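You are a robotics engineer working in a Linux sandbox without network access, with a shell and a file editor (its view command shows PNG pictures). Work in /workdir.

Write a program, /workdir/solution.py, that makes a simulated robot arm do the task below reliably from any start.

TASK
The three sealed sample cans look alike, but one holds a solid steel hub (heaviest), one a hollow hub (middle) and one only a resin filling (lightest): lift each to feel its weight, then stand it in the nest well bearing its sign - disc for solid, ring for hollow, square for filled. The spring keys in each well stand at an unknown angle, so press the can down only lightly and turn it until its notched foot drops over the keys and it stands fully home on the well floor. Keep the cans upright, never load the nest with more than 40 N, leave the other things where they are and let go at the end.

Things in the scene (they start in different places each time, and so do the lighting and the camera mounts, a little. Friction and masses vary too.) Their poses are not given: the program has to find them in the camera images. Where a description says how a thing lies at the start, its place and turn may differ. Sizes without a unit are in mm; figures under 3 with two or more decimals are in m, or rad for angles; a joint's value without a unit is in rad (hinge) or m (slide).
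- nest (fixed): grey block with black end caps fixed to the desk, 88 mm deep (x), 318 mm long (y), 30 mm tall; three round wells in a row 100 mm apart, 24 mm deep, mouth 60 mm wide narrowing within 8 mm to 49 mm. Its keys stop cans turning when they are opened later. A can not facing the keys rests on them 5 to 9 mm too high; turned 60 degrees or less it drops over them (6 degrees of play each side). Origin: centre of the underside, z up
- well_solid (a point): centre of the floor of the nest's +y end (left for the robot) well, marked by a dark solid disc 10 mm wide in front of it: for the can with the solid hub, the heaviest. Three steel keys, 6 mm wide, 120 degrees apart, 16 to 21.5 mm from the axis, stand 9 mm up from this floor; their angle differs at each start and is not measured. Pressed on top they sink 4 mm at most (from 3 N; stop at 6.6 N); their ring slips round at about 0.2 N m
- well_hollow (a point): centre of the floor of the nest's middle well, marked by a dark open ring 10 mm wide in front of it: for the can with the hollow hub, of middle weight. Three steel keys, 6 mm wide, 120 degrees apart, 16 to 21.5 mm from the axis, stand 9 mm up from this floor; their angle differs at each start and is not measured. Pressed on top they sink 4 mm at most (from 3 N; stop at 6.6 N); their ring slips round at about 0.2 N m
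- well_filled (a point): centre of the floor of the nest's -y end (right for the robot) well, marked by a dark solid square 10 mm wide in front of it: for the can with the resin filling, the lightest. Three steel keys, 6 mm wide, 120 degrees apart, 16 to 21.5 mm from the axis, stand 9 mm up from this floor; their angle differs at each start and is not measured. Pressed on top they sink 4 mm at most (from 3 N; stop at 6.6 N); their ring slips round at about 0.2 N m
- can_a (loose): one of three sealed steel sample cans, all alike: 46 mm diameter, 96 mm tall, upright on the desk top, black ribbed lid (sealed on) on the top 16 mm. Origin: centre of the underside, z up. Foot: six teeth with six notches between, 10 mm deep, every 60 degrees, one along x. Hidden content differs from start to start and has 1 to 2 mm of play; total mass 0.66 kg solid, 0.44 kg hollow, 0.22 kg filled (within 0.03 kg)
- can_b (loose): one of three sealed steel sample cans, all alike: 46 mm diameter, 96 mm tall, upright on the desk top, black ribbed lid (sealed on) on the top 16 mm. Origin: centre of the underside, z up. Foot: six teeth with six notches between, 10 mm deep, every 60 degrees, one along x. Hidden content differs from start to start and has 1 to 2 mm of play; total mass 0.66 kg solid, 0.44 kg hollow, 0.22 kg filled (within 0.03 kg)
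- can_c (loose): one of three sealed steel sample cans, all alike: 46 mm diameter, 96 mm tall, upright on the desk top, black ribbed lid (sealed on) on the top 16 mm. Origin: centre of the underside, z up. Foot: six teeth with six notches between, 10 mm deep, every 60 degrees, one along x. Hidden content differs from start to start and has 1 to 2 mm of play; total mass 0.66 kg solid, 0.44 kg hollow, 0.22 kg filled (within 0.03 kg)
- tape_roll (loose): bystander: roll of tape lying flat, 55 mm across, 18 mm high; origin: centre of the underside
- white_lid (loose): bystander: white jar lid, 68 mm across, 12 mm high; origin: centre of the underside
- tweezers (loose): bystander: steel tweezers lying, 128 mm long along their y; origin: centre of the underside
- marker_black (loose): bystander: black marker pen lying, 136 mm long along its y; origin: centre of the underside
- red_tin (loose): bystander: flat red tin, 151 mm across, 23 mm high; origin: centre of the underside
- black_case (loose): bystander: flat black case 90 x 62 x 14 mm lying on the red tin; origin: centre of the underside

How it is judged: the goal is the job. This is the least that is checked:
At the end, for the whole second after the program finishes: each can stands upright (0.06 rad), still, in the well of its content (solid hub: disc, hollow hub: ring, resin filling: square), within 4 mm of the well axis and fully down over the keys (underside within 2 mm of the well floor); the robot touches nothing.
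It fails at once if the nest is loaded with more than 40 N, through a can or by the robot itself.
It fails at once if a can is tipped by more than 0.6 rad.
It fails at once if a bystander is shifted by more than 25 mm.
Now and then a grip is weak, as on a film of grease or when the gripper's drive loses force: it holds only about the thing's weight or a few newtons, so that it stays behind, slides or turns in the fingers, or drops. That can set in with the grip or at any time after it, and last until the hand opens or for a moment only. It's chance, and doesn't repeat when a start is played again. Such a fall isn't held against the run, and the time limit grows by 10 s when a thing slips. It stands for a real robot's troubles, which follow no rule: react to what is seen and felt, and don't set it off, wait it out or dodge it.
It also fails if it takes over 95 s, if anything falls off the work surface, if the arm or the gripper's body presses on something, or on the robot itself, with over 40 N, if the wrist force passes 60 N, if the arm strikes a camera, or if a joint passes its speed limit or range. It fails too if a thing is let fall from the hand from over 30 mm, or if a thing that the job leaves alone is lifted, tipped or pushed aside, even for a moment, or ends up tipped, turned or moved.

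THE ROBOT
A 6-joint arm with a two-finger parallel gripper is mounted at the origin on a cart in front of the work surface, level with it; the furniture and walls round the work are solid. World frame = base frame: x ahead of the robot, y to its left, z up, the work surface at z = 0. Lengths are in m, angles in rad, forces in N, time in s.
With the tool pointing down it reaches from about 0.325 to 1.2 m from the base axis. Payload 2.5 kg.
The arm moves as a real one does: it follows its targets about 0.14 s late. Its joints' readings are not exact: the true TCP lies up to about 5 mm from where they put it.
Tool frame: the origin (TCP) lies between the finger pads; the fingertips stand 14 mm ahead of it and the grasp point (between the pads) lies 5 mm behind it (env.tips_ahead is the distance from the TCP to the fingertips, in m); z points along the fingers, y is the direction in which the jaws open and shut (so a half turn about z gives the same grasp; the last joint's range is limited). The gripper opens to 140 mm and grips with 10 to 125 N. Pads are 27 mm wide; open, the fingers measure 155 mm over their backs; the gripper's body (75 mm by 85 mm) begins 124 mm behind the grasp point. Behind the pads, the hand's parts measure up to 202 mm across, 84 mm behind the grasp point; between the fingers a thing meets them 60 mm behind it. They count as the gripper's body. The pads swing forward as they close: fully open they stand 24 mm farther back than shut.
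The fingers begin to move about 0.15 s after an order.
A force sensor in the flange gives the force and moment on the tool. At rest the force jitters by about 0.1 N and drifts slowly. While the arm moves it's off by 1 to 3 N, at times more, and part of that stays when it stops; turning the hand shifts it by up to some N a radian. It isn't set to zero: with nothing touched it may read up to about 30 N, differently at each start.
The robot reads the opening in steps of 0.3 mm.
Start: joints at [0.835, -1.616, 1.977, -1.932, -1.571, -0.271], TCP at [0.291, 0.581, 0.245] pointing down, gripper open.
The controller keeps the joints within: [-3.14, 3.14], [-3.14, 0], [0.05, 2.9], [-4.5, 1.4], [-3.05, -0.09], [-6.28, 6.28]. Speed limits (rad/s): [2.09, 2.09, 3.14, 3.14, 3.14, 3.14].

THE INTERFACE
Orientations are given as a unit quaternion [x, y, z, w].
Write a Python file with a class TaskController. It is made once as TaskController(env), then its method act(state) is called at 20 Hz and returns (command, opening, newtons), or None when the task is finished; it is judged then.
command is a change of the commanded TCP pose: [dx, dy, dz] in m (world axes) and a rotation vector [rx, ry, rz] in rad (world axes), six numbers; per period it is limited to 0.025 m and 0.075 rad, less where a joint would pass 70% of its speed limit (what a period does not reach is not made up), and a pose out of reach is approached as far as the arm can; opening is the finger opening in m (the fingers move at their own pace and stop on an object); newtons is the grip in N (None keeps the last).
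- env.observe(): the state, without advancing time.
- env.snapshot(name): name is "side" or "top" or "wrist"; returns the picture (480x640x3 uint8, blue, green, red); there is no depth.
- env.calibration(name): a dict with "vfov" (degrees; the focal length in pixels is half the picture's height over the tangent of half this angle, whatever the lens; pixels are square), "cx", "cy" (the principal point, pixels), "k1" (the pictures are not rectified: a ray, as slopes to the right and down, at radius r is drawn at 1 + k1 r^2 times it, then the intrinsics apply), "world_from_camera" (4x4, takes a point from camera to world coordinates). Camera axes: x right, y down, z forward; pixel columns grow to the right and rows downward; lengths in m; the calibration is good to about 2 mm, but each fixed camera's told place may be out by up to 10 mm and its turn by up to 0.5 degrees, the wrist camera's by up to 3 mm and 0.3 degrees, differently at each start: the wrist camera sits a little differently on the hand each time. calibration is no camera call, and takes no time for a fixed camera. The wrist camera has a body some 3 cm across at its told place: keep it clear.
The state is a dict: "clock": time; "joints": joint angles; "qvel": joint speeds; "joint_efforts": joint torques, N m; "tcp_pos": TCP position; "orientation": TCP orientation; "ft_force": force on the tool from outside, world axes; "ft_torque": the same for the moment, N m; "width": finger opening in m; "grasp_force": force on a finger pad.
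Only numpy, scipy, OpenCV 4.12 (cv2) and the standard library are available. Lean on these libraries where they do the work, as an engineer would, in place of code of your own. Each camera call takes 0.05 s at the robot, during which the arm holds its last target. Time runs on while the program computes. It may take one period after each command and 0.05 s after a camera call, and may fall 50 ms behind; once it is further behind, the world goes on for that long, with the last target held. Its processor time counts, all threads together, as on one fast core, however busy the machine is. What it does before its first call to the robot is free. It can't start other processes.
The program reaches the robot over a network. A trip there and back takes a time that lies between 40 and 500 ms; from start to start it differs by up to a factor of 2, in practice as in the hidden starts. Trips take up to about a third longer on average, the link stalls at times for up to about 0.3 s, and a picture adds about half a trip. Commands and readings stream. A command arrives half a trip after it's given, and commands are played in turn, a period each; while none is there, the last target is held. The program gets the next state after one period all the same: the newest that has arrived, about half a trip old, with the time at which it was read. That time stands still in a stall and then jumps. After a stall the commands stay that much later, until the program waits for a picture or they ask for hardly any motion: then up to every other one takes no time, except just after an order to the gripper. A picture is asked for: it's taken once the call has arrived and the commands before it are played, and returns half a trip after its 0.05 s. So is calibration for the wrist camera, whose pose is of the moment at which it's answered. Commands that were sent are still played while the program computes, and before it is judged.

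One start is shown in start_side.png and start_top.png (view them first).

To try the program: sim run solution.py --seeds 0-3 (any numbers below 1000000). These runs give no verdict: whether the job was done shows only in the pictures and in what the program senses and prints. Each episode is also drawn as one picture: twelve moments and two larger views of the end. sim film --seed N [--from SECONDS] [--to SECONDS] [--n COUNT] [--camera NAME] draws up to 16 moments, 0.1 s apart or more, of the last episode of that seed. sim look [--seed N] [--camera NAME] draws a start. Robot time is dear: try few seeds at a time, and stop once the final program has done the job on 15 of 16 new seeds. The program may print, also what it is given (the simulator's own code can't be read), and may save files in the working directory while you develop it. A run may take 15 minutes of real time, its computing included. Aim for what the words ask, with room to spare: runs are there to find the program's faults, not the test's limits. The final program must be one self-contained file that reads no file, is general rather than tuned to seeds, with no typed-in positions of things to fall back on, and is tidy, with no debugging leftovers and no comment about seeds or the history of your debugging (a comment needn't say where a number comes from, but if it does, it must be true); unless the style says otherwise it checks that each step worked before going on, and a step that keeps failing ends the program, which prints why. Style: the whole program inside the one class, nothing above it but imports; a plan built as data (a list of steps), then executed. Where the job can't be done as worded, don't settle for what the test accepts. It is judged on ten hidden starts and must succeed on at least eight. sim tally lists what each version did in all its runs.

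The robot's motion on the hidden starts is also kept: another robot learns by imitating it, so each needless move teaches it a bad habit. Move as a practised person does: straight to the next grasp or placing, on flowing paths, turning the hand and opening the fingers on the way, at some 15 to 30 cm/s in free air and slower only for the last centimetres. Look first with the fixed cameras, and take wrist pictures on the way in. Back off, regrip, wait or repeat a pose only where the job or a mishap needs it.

View /workdir/start_side.png

View /workdir/start_top.png

```bash
cd /workdir; ls -la; sim --help; sim run --help; sim film --help; sim look --help; nproc; python3 -V
```

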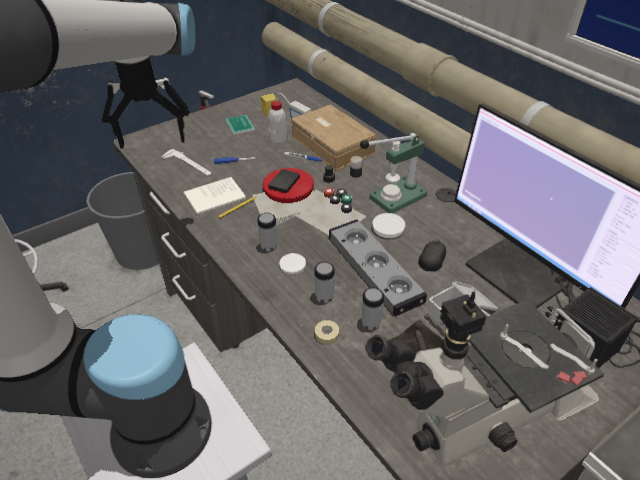

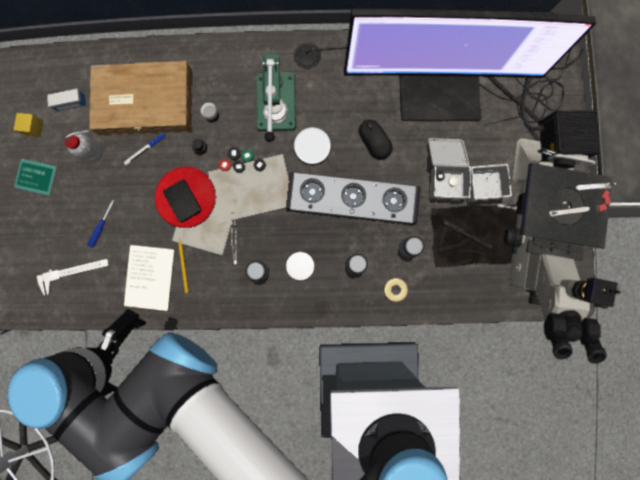

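```text
total 844
drwxr-xr-x  3 agent agent   4096 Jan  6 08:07 .
drwxr-xr-x 23 root  root    4096 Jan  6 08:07 ..
drwxr-xr-x  2 agent agent   4096 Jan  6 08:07 pics
-rw-r--r--  1 agent agent 430870 Jan  1  1970 start_side.png
-rw-r--r--  1 agent agent 415868 Jan  1  1970 start_top.png
usage: sim [-h] {run,look,film,tally} ...

positional arguments:
  {run,look,film,tally}

options:
  -h, --help            show this help message and exit
usage: sim run [-h] [--seeds SEEDS] [--film] program

positional arguments:
  program

options:
  -h, --help     show this help message and exit
  --seeds SEEDS
  --film
usage: sim film [-h] [--seed SEED] [--from START] [--to STOP] [--n N]
                [--camera CAMERA]

options:
  -h, --help       show this help message and exit
  --seed SEED
  --from START
  --to STOP
  --n N
  --camera CAMERA
usage: sim look [-h] [--seed SEED] [--camera CAMERA]

options:
  -h, --help       show this help message and exit
  --seed SEED
  --camera CAMERA
4
Python 3.13.15
```

```bash
cd /workdir; for s in 1 2 3; do sim look --seed $s --camera top; done; sim look --seed 1 --camera wrist; ls -la pics; python3 -c "import cv2,scipy,numpy;print(cv2.__version__,scipy.__version__,numpy.__version__)"; python3 -c "import matplotlib"
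```

```bash
cd /workdir; mkdir -p dev; cat > dev/p0.py <<'E'
import numpy as np, cv2, pickle, time
class TaskController:
    def __init__(s, env):
        s.env=env
        st=env.observe(); print(st, env.tips_ahead)
        d={'st':st}
        for n in ('top','side','wrist'):
            d[n]=env.snapshot(n); d[n+'c']=env.calibration(n); print(n,d[n+'c'],env.observe()['clock'])
        import glob
        k=len(glob.glob('/workdir/dev/s_*.pkl'))
        pickle.dump(d,open('/workdir/dev/s_%d_%d.pkl'%(k,int(abs(st['ft_force'][0])*1000)),'wb'))
    def act(s,st):
        return None
E
sim run dev/p0.py --seeds 0-1; ls dev pics
```

```text
picture: /workdir/pics/look_1.png
picture: /workdir/pics/look_2.png
picture: /workdir/pics/look_3.png
picture: /workdir/pics/look_4.png
total 1620
drwxr-xr-x 2 agent agent   4096 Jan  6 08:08 .
drwxr-xr-x 3 agent agent   4096 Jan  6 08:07 ..
-rw-r--r-- 1 agent agent 419630 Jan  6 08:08 look_1.png
-rw-r--r-- 1 agent agent 423714 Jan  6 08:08 look_2.png
-rw-r--r-- 1 agent agent 417313 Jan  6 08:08 look_3.png
-rw-r--r-- 1 agent agent 384136 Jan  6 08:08 look_4.png
4.12.0 1.16.1 2.3.5
Traceback (most recent call last):
  File "<string>", line 1, in <module>
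    import matplotlib
ModuleNotFoundError: No module named 'matplotlib'
```

```text
seed 0: ran (1.97 s)
  peaks (forces smoothed over 0.04 s; joint_speed as a share of its limit): {'wrist_N': 0.03, 'joint_speed': 0.0}
  printed:
    {'clock': 0.0, 'joints': array([ 0.83497615, -1.61631307,  1.97744557, -1.93189085, -1.57080072,
           -0.27106207]), 'qvel': array([ 0.00144294, -0.00080624, -0.00296843, -0.00116113, -0.00235171,
           -0.00019115]), 'joint_efforts': array([ 3.28349299e-02, -4.05480888e+01, -4.45534325e+01, -4.29453227e+00,
           -1.67092349e-02,  1.66664869e-02]), 'tcp_pos': array([0.29136358, 0.58102401, 0.24519089]), 'orientation': array([ 8.50942590e-01,  5.25258706e-01, -1.76252622e-05,  7.39007187e-06]), 'ft_force': array([ 3.04831906,  5.37930187, -8.97973836]), 'ft_torque': array([ 0.12702432, -0.16899897, -0.05721292]), 'grasp_force': 0.0, 'width': 0.139995} 0.014
    top {'vfov': 46.35647569323438, 'cx': 313.6005550476962, 'cy': 240.35465399300156, 'k1': -0.15109261972488594, 'world_from_camera': array([[-1.53052584e-04, -9.98742297e-01,  5.01378249e-02,
             4.67117650e-01],
           [-9.99999365e-01,  9.69018989e-05, -1.12235546e-03,
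             2.26671632e-01],
           [ 1.11608542e-03, -5.01379648e-02, -9.98741678e-01,
             1.36295215e+00],
           [ 0.00000000e+00,  0.00000000e+00,  0.00000000e+00,
             1.00000000e+00]])} 0.1417
    side {'vfov': 45.7142074032854, 'cx': 320.5150256726018, 'cy': 243.9489960671861, 'k1': 0.03331488872199599, 'world_from_camera': array([[ 0.79866442, -0.41476811,  0.43600752, -0.10961865],
           [-0.60138668, -0.52403435,  0.60309374, -0.6586136 ],
           [-0.02166113, -0.74387863, -0.66796361,  0.99452769],
           [ 0.        ,  0.        ,  0.        ,  1.        ]])} 0.3667
    wrist {'vfov': 52.306452502714684, 'cx': 320.232599659538, 'cy': 244.86317047092336, 'k1': -0.04415746298766103, 'world_from_camera': array([[ 8.94279918e-01, -4.38154378e-01, -9.10174152e-02,
             3.24589991e-01],
           [-4.47507687e-01, -8.75835805e-01, -1.80688995e-01,
             6.40600885e-01],
           [-5.46637208e-04,  2.02317532e-01, -9.79319824e-01,
             4.56579640e-01],
           [ 0.00000000e+00,  0.00000000e+00,  0.00000000e+00,
             1.00000000e+00]])} 0.6333
seed 1: ran (1.77 s)
  peaks (forces smoothed over 0.04 s; joint_speed as a share of its limit): {'wrist_N': 0.02, 'joint_speed': 0.0}
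  printed:
    {'clock': 0.0, 'joints': array([ 0.83500507, -1.61628657,  1.97740523, -1.93191964, -1.57079255,
           -0.27098557]), 'qvel': array([-0.00050221,  0.00056496, -0.00255356, -0.00010751,  0.00306103,
            0.00226318]), 'joint_efforts': array([ 4.18864252e-02, -4.06028231e+01, -4.45327738e+01, -4.28833355e+00,
            2.94151706e-02,  3.88401748e-02]), 'tcp_pos': array([0.29136736, 0.58105938, 0.24520413]), 'orientation': array([ 8.50955084e-01,  5.25238465e-01,  1.70369059e-06, -2.46180478e-06]), 'ft_force': array([ 0.66857466, -5.47017042, -2.32477245]), 'ft_torque': array([-0.0481323 ,  0.02868813, -0.06718171]), 'grasp_force': 0.0, 'width': 0.139995} 0.014
    top {'vfov': 46.35647569323438, 'cx': 313.6005550476962, 'cy': 240.35465399300156, 'k1': -0.15109261972488594, 'world_from_camera': array([[-0.01916901, -0.99948007,  0.02592572,  0.46194677],
           [-0.99981051,  0.01907457, -0.00388527,  0.21749097],
           [ 0.00338873, -0.02599528, -0.99965632,  1.35529242],
           [ 0.        ,  0.        ,  0.        ,  1.        ]])} 0.1
    side {'vfov': 45.7142074032854, 'cx': 320.5150256726018, 'cy': 243.9489960671861, 'k1': 0.03331488872199599, 'world_from_camera': array([[ 0.80573891, -0.41406672,  0.42347793, -0.09192476],
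           [-0.59221177, -0.55314785,  0.5859289 , -0.6540378 ],
           [-0.00836775, -0.72289433, -0.69090793,  1.01821095],
           [ 0.        ,  0.        ,  0.        ,  1.        ]])} 0.2417
    wrist {'vfov': 52.306452502714684, 'cx': 320.232599659538, 'cy': 244.86317047092336, 'k1': -0.04415746298766103, 'world_from_camera': array([[ 8.94279850e-01, -4.38154461e-01, -9.10176803e-02,
             3.24593784e-01],
           [-4.47507822e-01, -8.75835701e-01, -1.80689164e-01,
             6.40598578e-01],
           [-5.46770309e-04,  2.02317803e-01, -9.79319768e-01,
             4.56576175e-01],
           [ 0.00000000e+00,  0.00000000e+00,  0.00000000e+00,
             1.00000000e+00]])} 0.4417
2 run
dev:
p0.py
s_0_668.pkl
s_1_3048.pkl

pics:
look_1.png
look_2.png
look_3.png
look_4.png
```

```bash
cd /workdir; python3 -c "
import cv2,numpy as np
a=[cv2.imread('pics/look_%d.png'%i) for i in (1,2,3,4)]
cv2.imwrite('dev/v.png',np.vstack([np.hstack(a[:2]),np.hstack(a[2:])]))"
```

View /workdir/dev/v.png

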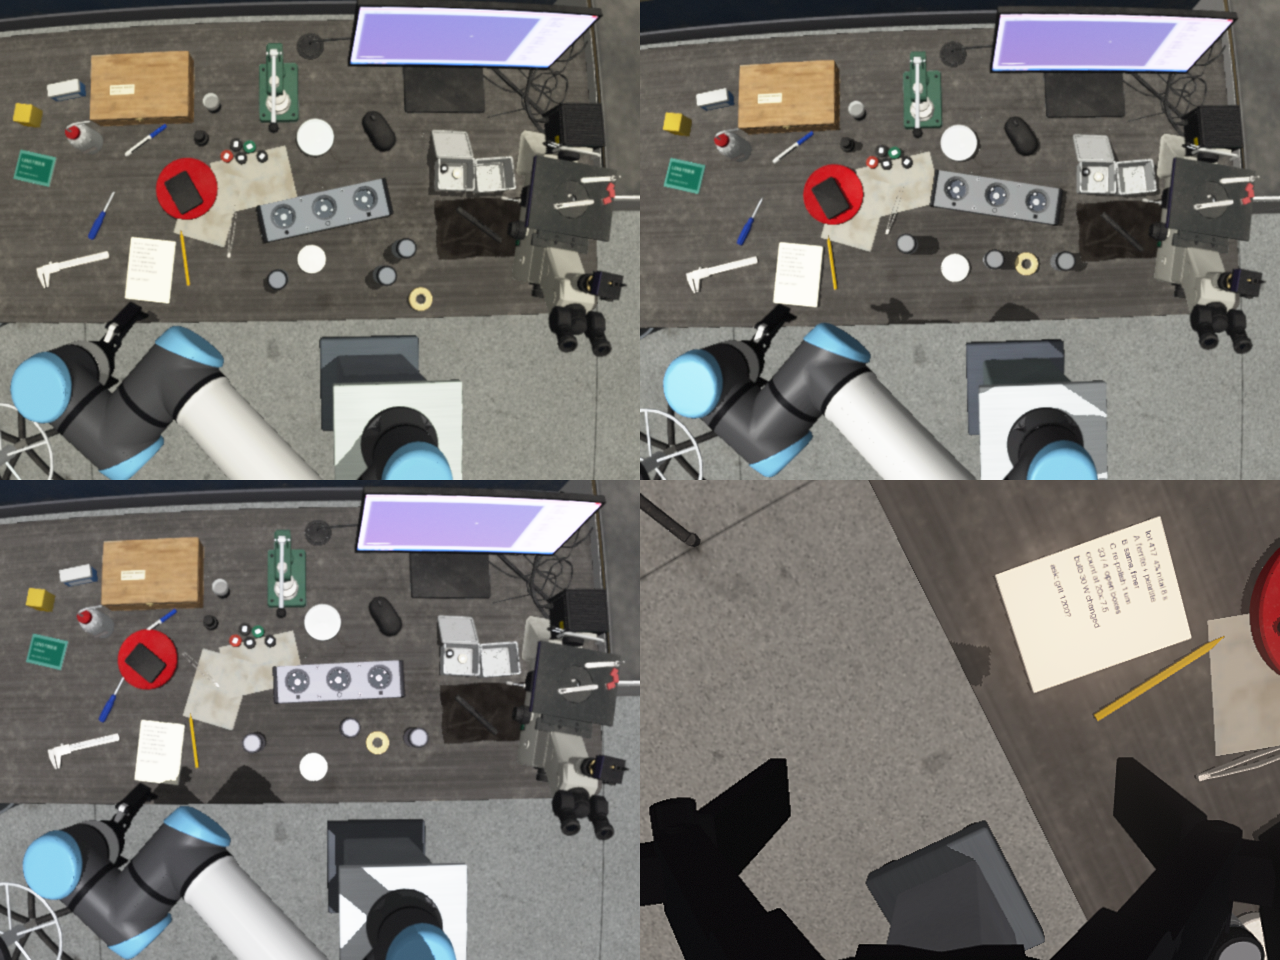

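```bash
cd /workdir; sim run dev/p0.py --seeds 2-11 | grep -E "seed|side" | cut -c1-60; cat > dev/c.py <<'E'
import numpy as np, cv2, pickle, glob, os
def proj(c,P):
    T=c['world_from_camera']; p=(np.asarray(P)-T[:3,3])@T[:3,:3]
    xy=p[...,:2]/p[...,2:]; f=240/np.tan(np.radians(c['vfov'])/2)
    return xy*(1+c['k1']*(xy**2).sum(-1,keepdims=True))*f+[c['cx'],c['cy']]
def ortho(im,c,z,res=0.001,x0=0.33,x1=0.78,y0=-0.2,y1=0.45):
    X,Y=np.meshgrid(np.arange(x1,x0,-res),np.arange(y1,y0,-res),indexing='ij')
    uv=proj(c,np.stack([X,Y,X*0+z],-1)).astype(np.float32)
    return cv2.remap(im,uv[...,0],uv[...,1],cv2.INTER_CUBIC)
def starts():
    return [pickle.load(open(f,'rb')) for f in sorted(glob.glob('/workdir/dev/s_*.pkl'),key=os.path.getmtime)]
def grid(L,n):
    L=list(L)
    while len(L)%n: L.append(L[0]*0)
    return np.vstack([np.hstack(L[i:i+n]) for i in range(0,len(L),n)])
E
cd dev; python3 -c "
from c import *
S=starts()
cv2.imwrite('v.png',grid([ortho(d['top'],d['topc'],0.05) for d in S],3))
cv2.imwrite('v2.png',grid([cv2.resize(d['side'][170:370,210:460],None,fx=2.5,fy=2.5,interpolation=cv2.INTER_CUBIC) for d in S],3))
"
```

View /workdir/dev/v.png

View /workdir/dev/v2.png

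```text
seed 2: ran (1.98 s)
    side {'vfov': 45.7142074032854, 'cx': 320.5150256726018,
seed 3: ran (1.85 s)
    side {'vfov': 45.7142074032854, 'cx': 320.5150256726018,
seed 4: ran (1.76 s)
    side {'vfov': 45.7142074032854, 'cx': 320.5150256726018,
seed 5: ran (2.02 s)
    side {'vfov': 45.7142074032854, 'cx': 320.5150256726018,
seed 6: ran (1.81 s)
    side {'vfov': 45.7142074032854, 'cx': 320.5150256726018,
seed 7: ran (1.72 s)
    side {'vfov': 45.7142074032854, 'cx': 320.5150256726018,
seed 8: ran (1.76 s)
    side {'vfov': 45.7142074032854, 'cx': 320.5150256726018,
seed 9: ran (1.92 s)
    side {'vfov': 45.7142074032854, 'cx': 320.5150256726018,
seed 10: ran (1.81 s)
    side {'vfov': 45.7142074032854, 'cx': 320.5150256726018,
seed 11: ran (1.81 s)
    side {'vfov': 45.7142074032854, 'cx': 320.5150256726018,
```

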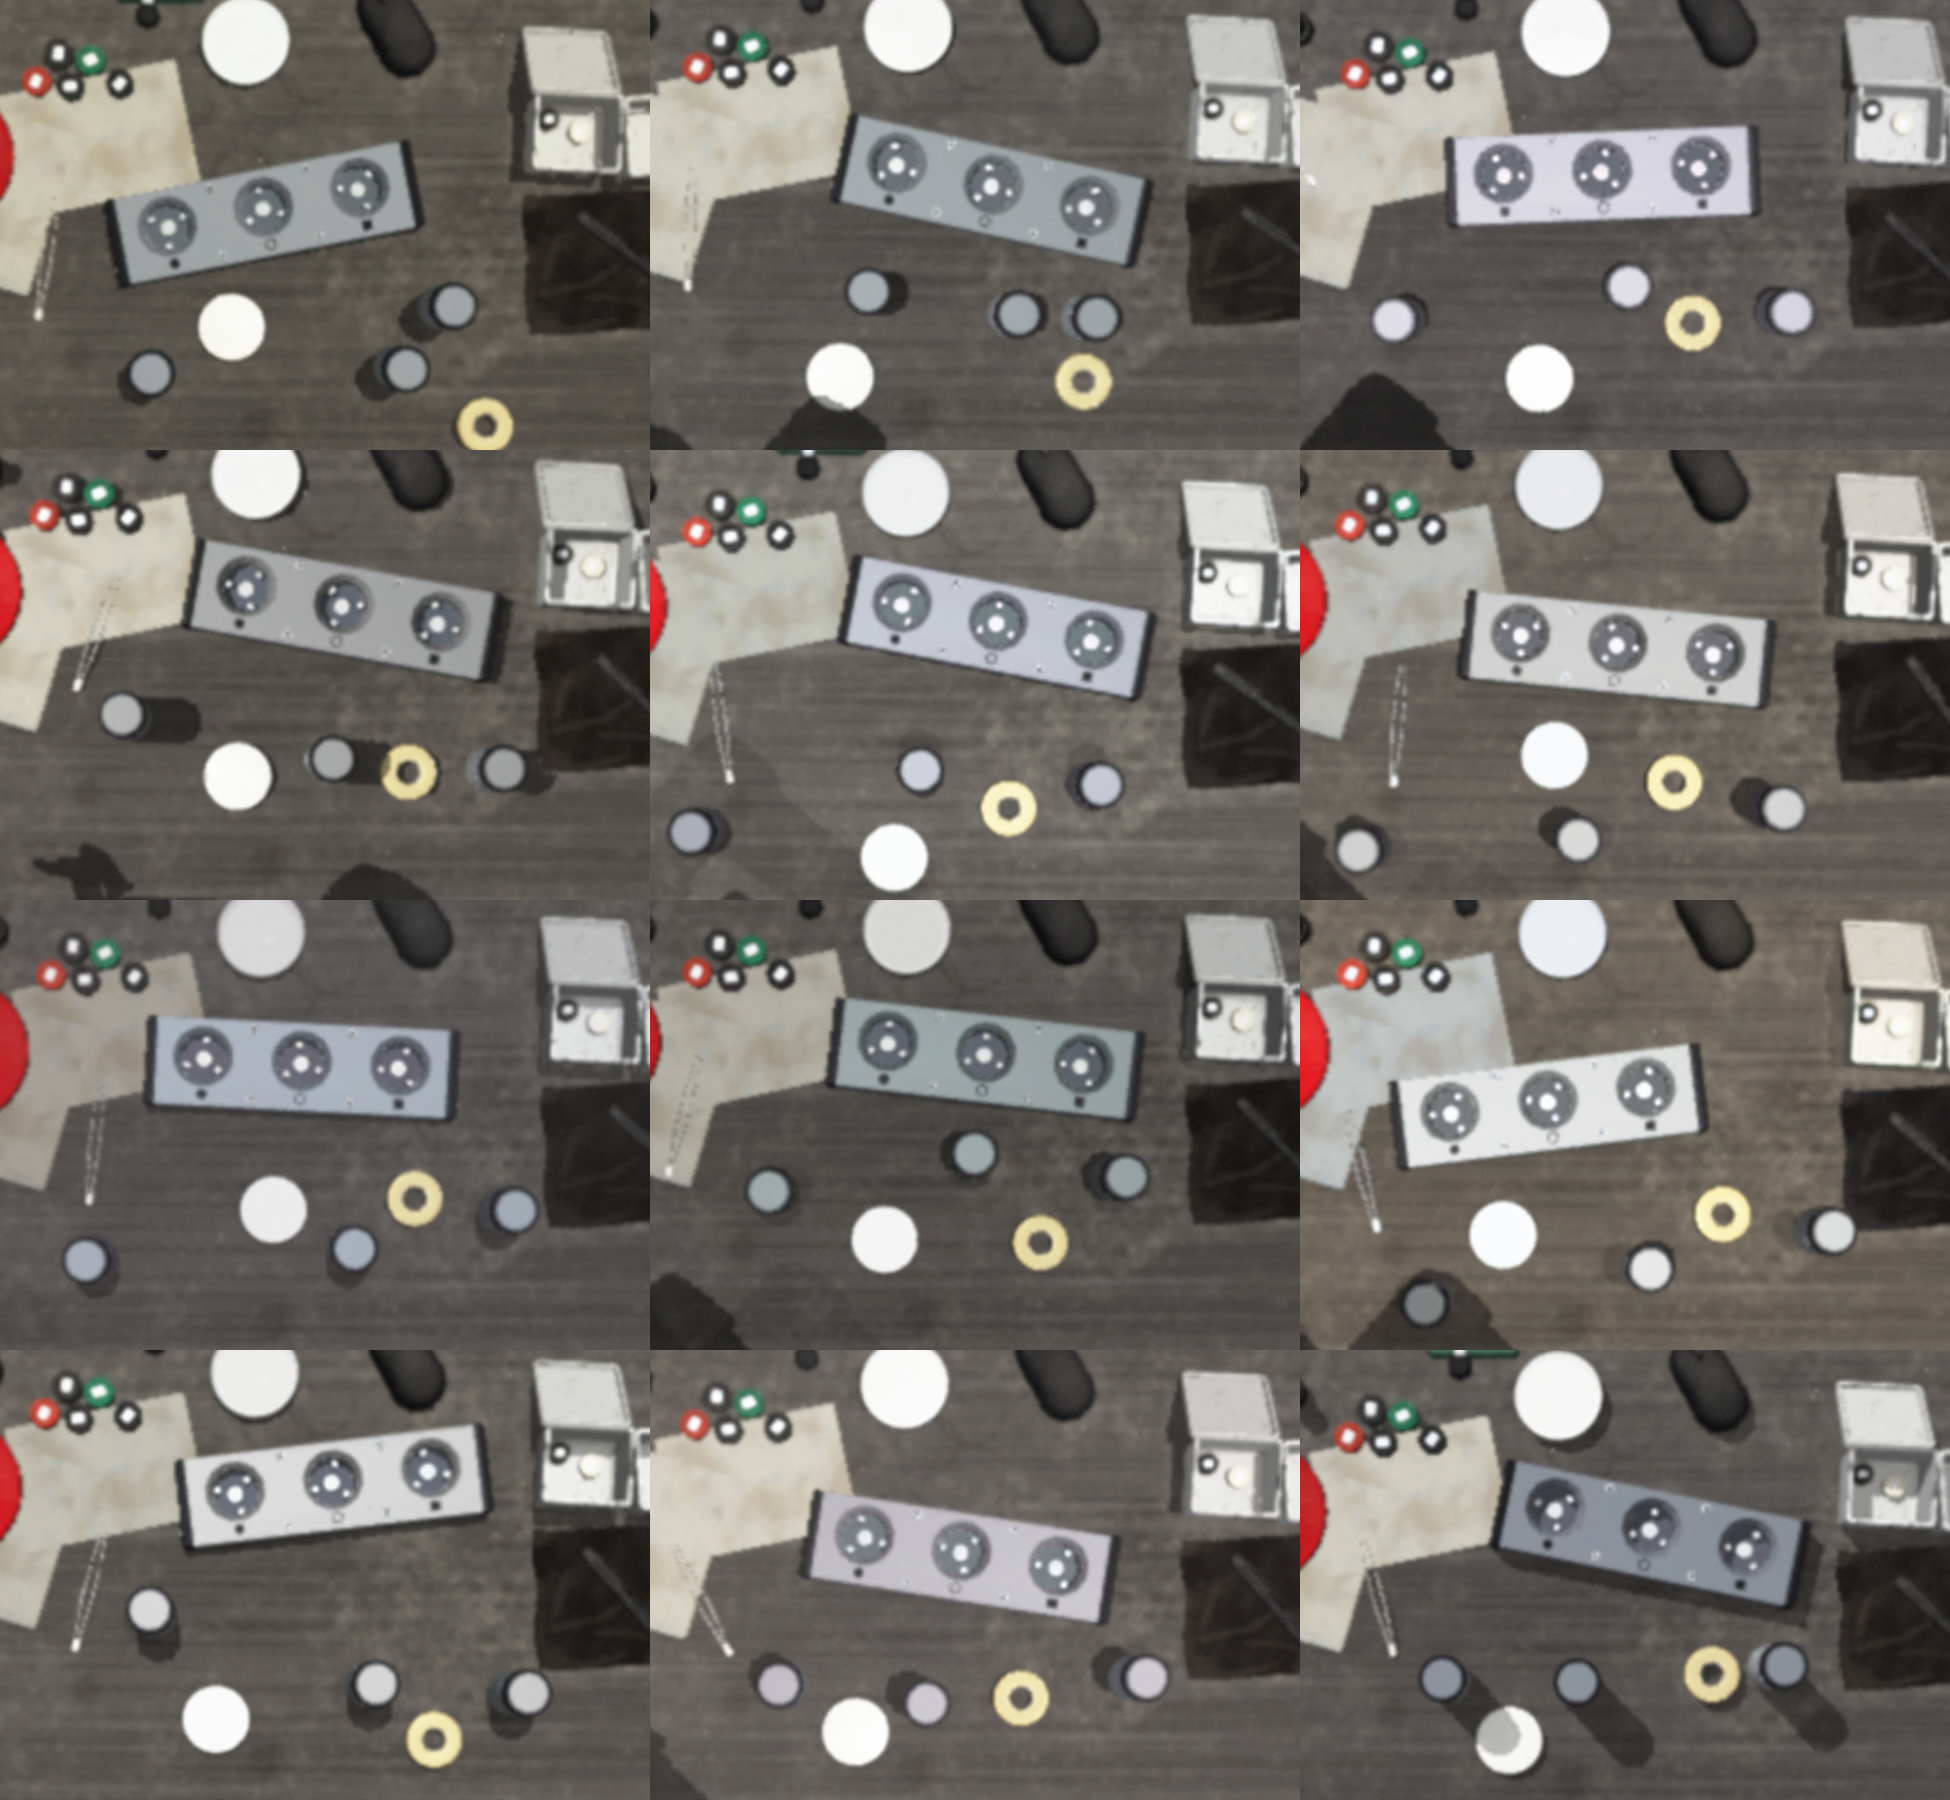

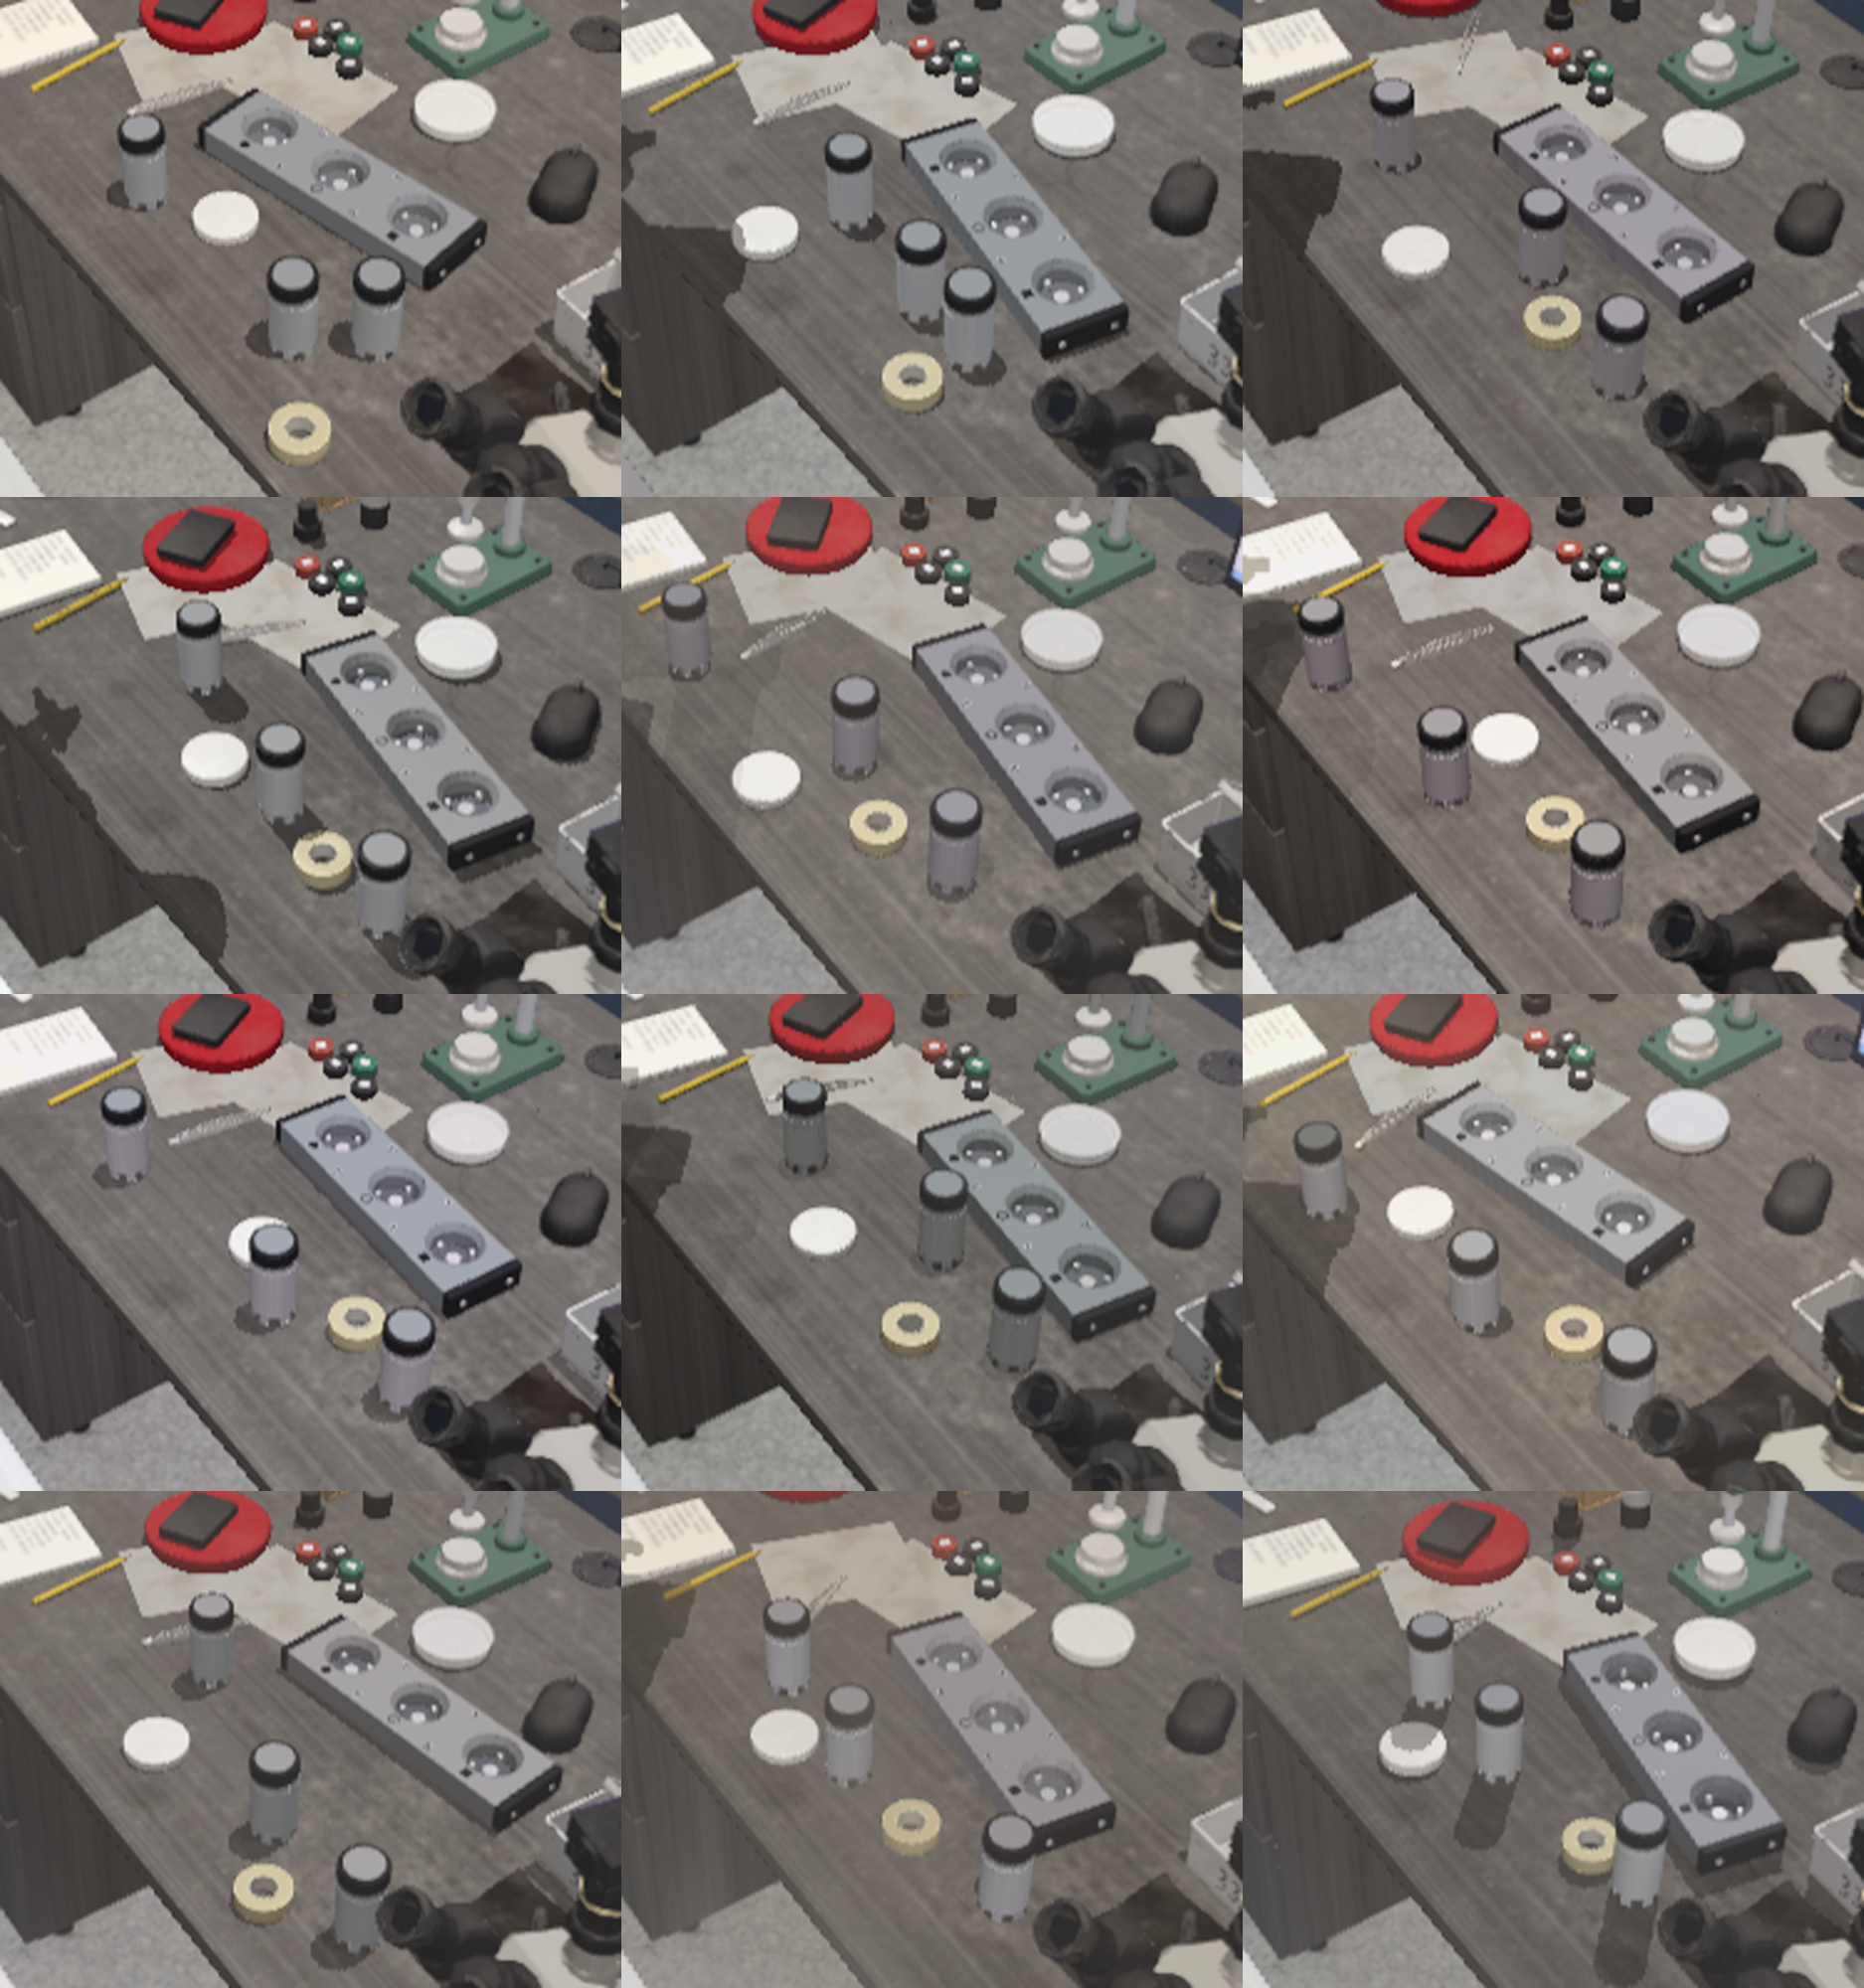

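```bash
cd /workdir/dev; cat > d1.py <<'E'
from c import *
import time
from scipy import ndimage as ni
S=starts()
res=0.002;x0,x1,y0,y1=0.28,0.82,-0.26,0.56
def lidmap(im,c):
    g=cv2.cvtColor(im,cv2.COLOR_BGR2GRAY).astype(np.float32)
    L=np.log(np.maximum(ortho(g,c,0.096,res,x0,x1,y0,y1),0)+15)
    def sh(r,a): return cv2.warpAffine(L,np.float32([[1,0,-r/res*np.cos(a)],[0,1,-r/res*np.sin(a)]]),L.shape[::-1],borderMode=cv2.BORDER_REPLICATE)
    A=np.arange(12)*np.pi/6
    I=np.array([sh(.014,a) for a in A]);R=np.array([sh(.022,a) for a in A])
    d=np.sort(I-R,0)
    return d[:4].mean(0)-np.abs(I-L).mean(0)
for d in S:
    t=time.process_time()
    a=lidmap(d['top'],d['topc']);b=lidmap(d['side'],d['sidec'])
    bb=ni.maximum_filter(b,27)
    s=np.minimum(a,2*bb)
    out=[]
    for k in range(5):
        i,j=np.unravel_index(s.argmax(),s.shape); out.append('(%.3f %.3f) %.2f %.2f'%(x1-i*res,y1-j*res,a[i,j],bb[i,j])); s[max(0,i-20):i+20,max(0,j-20):j+20]=-9
    print(' | '.join(out),round(time.process_time()-t,3))
def nest(im,c):
    g=cv2.cvtColor(im,cv2.COLOR_BGR2GRAY).astype(np.float32)
    r=0.003
    L=np.log(np.maximum(ortho(g,c,0.03,r,x0,x1,y0,y1),0)+15)
    X,Y=np.meshgrid(-np.arange(-30,31)*r,-np.arange(-60,61)*r,indexing='ij')
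    best=[]
    for a in np.arange(-.5,.51,.04):
        u=X*np.cos(a)+Y*np.sin(a);v=-X*np.sin(a)+Y*np.cos(a)
        T=np.zeros(u.shape,np.float32)
        T[(abs(u)<.044)&(abs(v)<.159)]=-1
        T[(abs(u)<.044)&(abs(v)<.151)]=1
        for k in(-1,0,1):
            rr=np.hypot(u,v-.1*k);T[rr<.03]=0;T[rr<.008]=1.5
        m=cv2.matchTemplate(L,T,cv2.TM_CCOEFF_NORMED)
        i,j=np.unravel_index(m.argmax(),m.shape);best.append((m.max(),x1-(i+30)*r,y1-(j+60)*r,a))
    return max(best)
for d in S:
    t=time.process_time();print(np.round(nest(d['top'],d['topc']),3),time.process_time()-t)
E
python3 d1.py
```

```text
(0.408 0.298) 0.85 0.44 | (0.412 0.050) 0.79 0.59 | (0.474 0.004) 0.76 0.66 | (0.458 0.206) 0.00 0.07 | (0.516 0.304) 0.01 -0.00 0.207
(0.466 0.086) 0.85 0.53 | (0.488 0.232) 0.82 0.50 | (0.462 0.012) 0.77 0.59 | (0.588 0.242) 0.05 0.00 | (0.766 0.200) -0.00 0.08 0.078
(0.468 -0.034) 0.78 0.59 | (0.492 0.124) 0.78 0.62 | (0.462 0.354) 0.49 0.24 | (0.422 0.536) -0.00 0.00 | (0.514 0.196) -0.00 0.08 0.082
(0.462 -0.044) 0.79 0.56 | (0.470 0.120) 0.78 0.58 | (0.516 0.326) 0.56 0.18 | (0.616 0.240) 0.00 0.00 | (0.458 0.226) -0.00 0.00 0.082
(0.460 0.182) 0.89 0.49 | (0.446 0.006) 0.75 0.48 | (0.402 0.404) 0.64 0.23 | (0.598 0.236) 0.05 0.00 | (0.598 0.160) -0.00 0.01 0.088
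(0.392 0.174) 0.82 0.56 | (0.382 0.386) 0.81 0.43 | (0.422 -0.026) 0.75 0.49 | (0.540 0.016) 0.06 -0.00 | (0.592 0.400) -0.00 0.01 0.087
(0.420 0.360) 0.73 0.51 | (0.470 -0.056) 0.72 0.59 | (0.434 0.102) 0.44 0.20 | (0.516 0.414) 0.00 0.00 | (0.388 0.550) -0.00 -0.00 0.091
(0.524 0.130) 0.80 0.45 | (0.502 -0.018) 0.73 0.55 | (0.490 0.330) 0.57 0.20 | (0.608 0.248) 0.02 0.00 | (0.600 0.418) -0.00 -0.00 0.09
(0.412 0.104) 0.89 0.52 | (0.448 -0.074) 0.85 0.57 | (0.382 0.322) 0.38 0.18 | (0.530 0.324) 0.02 0.00 | (0.552 0.160) -0.00 -0.00 0.087
(0.446 0.078) 0.87 0.54 | (0.438 -0.068) 0.86 0.57 | (0.520 0.298) 0.68 0.26 | (0.522 0.208) 0.00 0.06 | (0.600 0.242) 0.01 0.00 0.082
(0.452 -0.038) 0.77 0.43 | (0.428 0.176) 0.70 0.35 | (0.450 0.320) 0.24 0.11 | (0.522 0.424) 0.01 0.00 | (0.654 0.530) -0.00 -0.00 0.092
(0.448 0.174) 0.79 0.44 | (0.464 -0.026) 0.69 0.56 | (0.454 0.306) 0.48 0.18 | (0.506 0.416) 0.01 0.00 | (0.574 0.400) 0.00 0.00 0.086
[0.577 0.571 0.185 0.18 ] 0.039169194999999934
[ 0.726  0.592  0.107 -0.22 ] 0.03659515400000002
[0.731 0.61  0.146 0.02 ] 0.0388593949999998
[ 0.721  0.625  0.104 -0.18 ] 0.03804036399999999
[ 0.769  0.607  0.101 -0.18 ] 0.03797184400000031
[ 0.776  0.586  0.131 -0.1  ] 0.037393967000000305
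[ 0.764  0.619  0.149 -0.06 ] 0.03754986399999982
[ 0.726  0.625  0.113 -0.1  ] 0.03657421399999983
[0.734 0.58  0.203 0.1  ] 0.037973334000000136
[0.708 0.649 0.116 0.1  ] 0.036380003999999744
[ 0.743  0.577  0.137 -0.14 ] 0.037864114000000004
[ 0.643  0.601  0.098 -0.22 ] 0.03561172400000023
```

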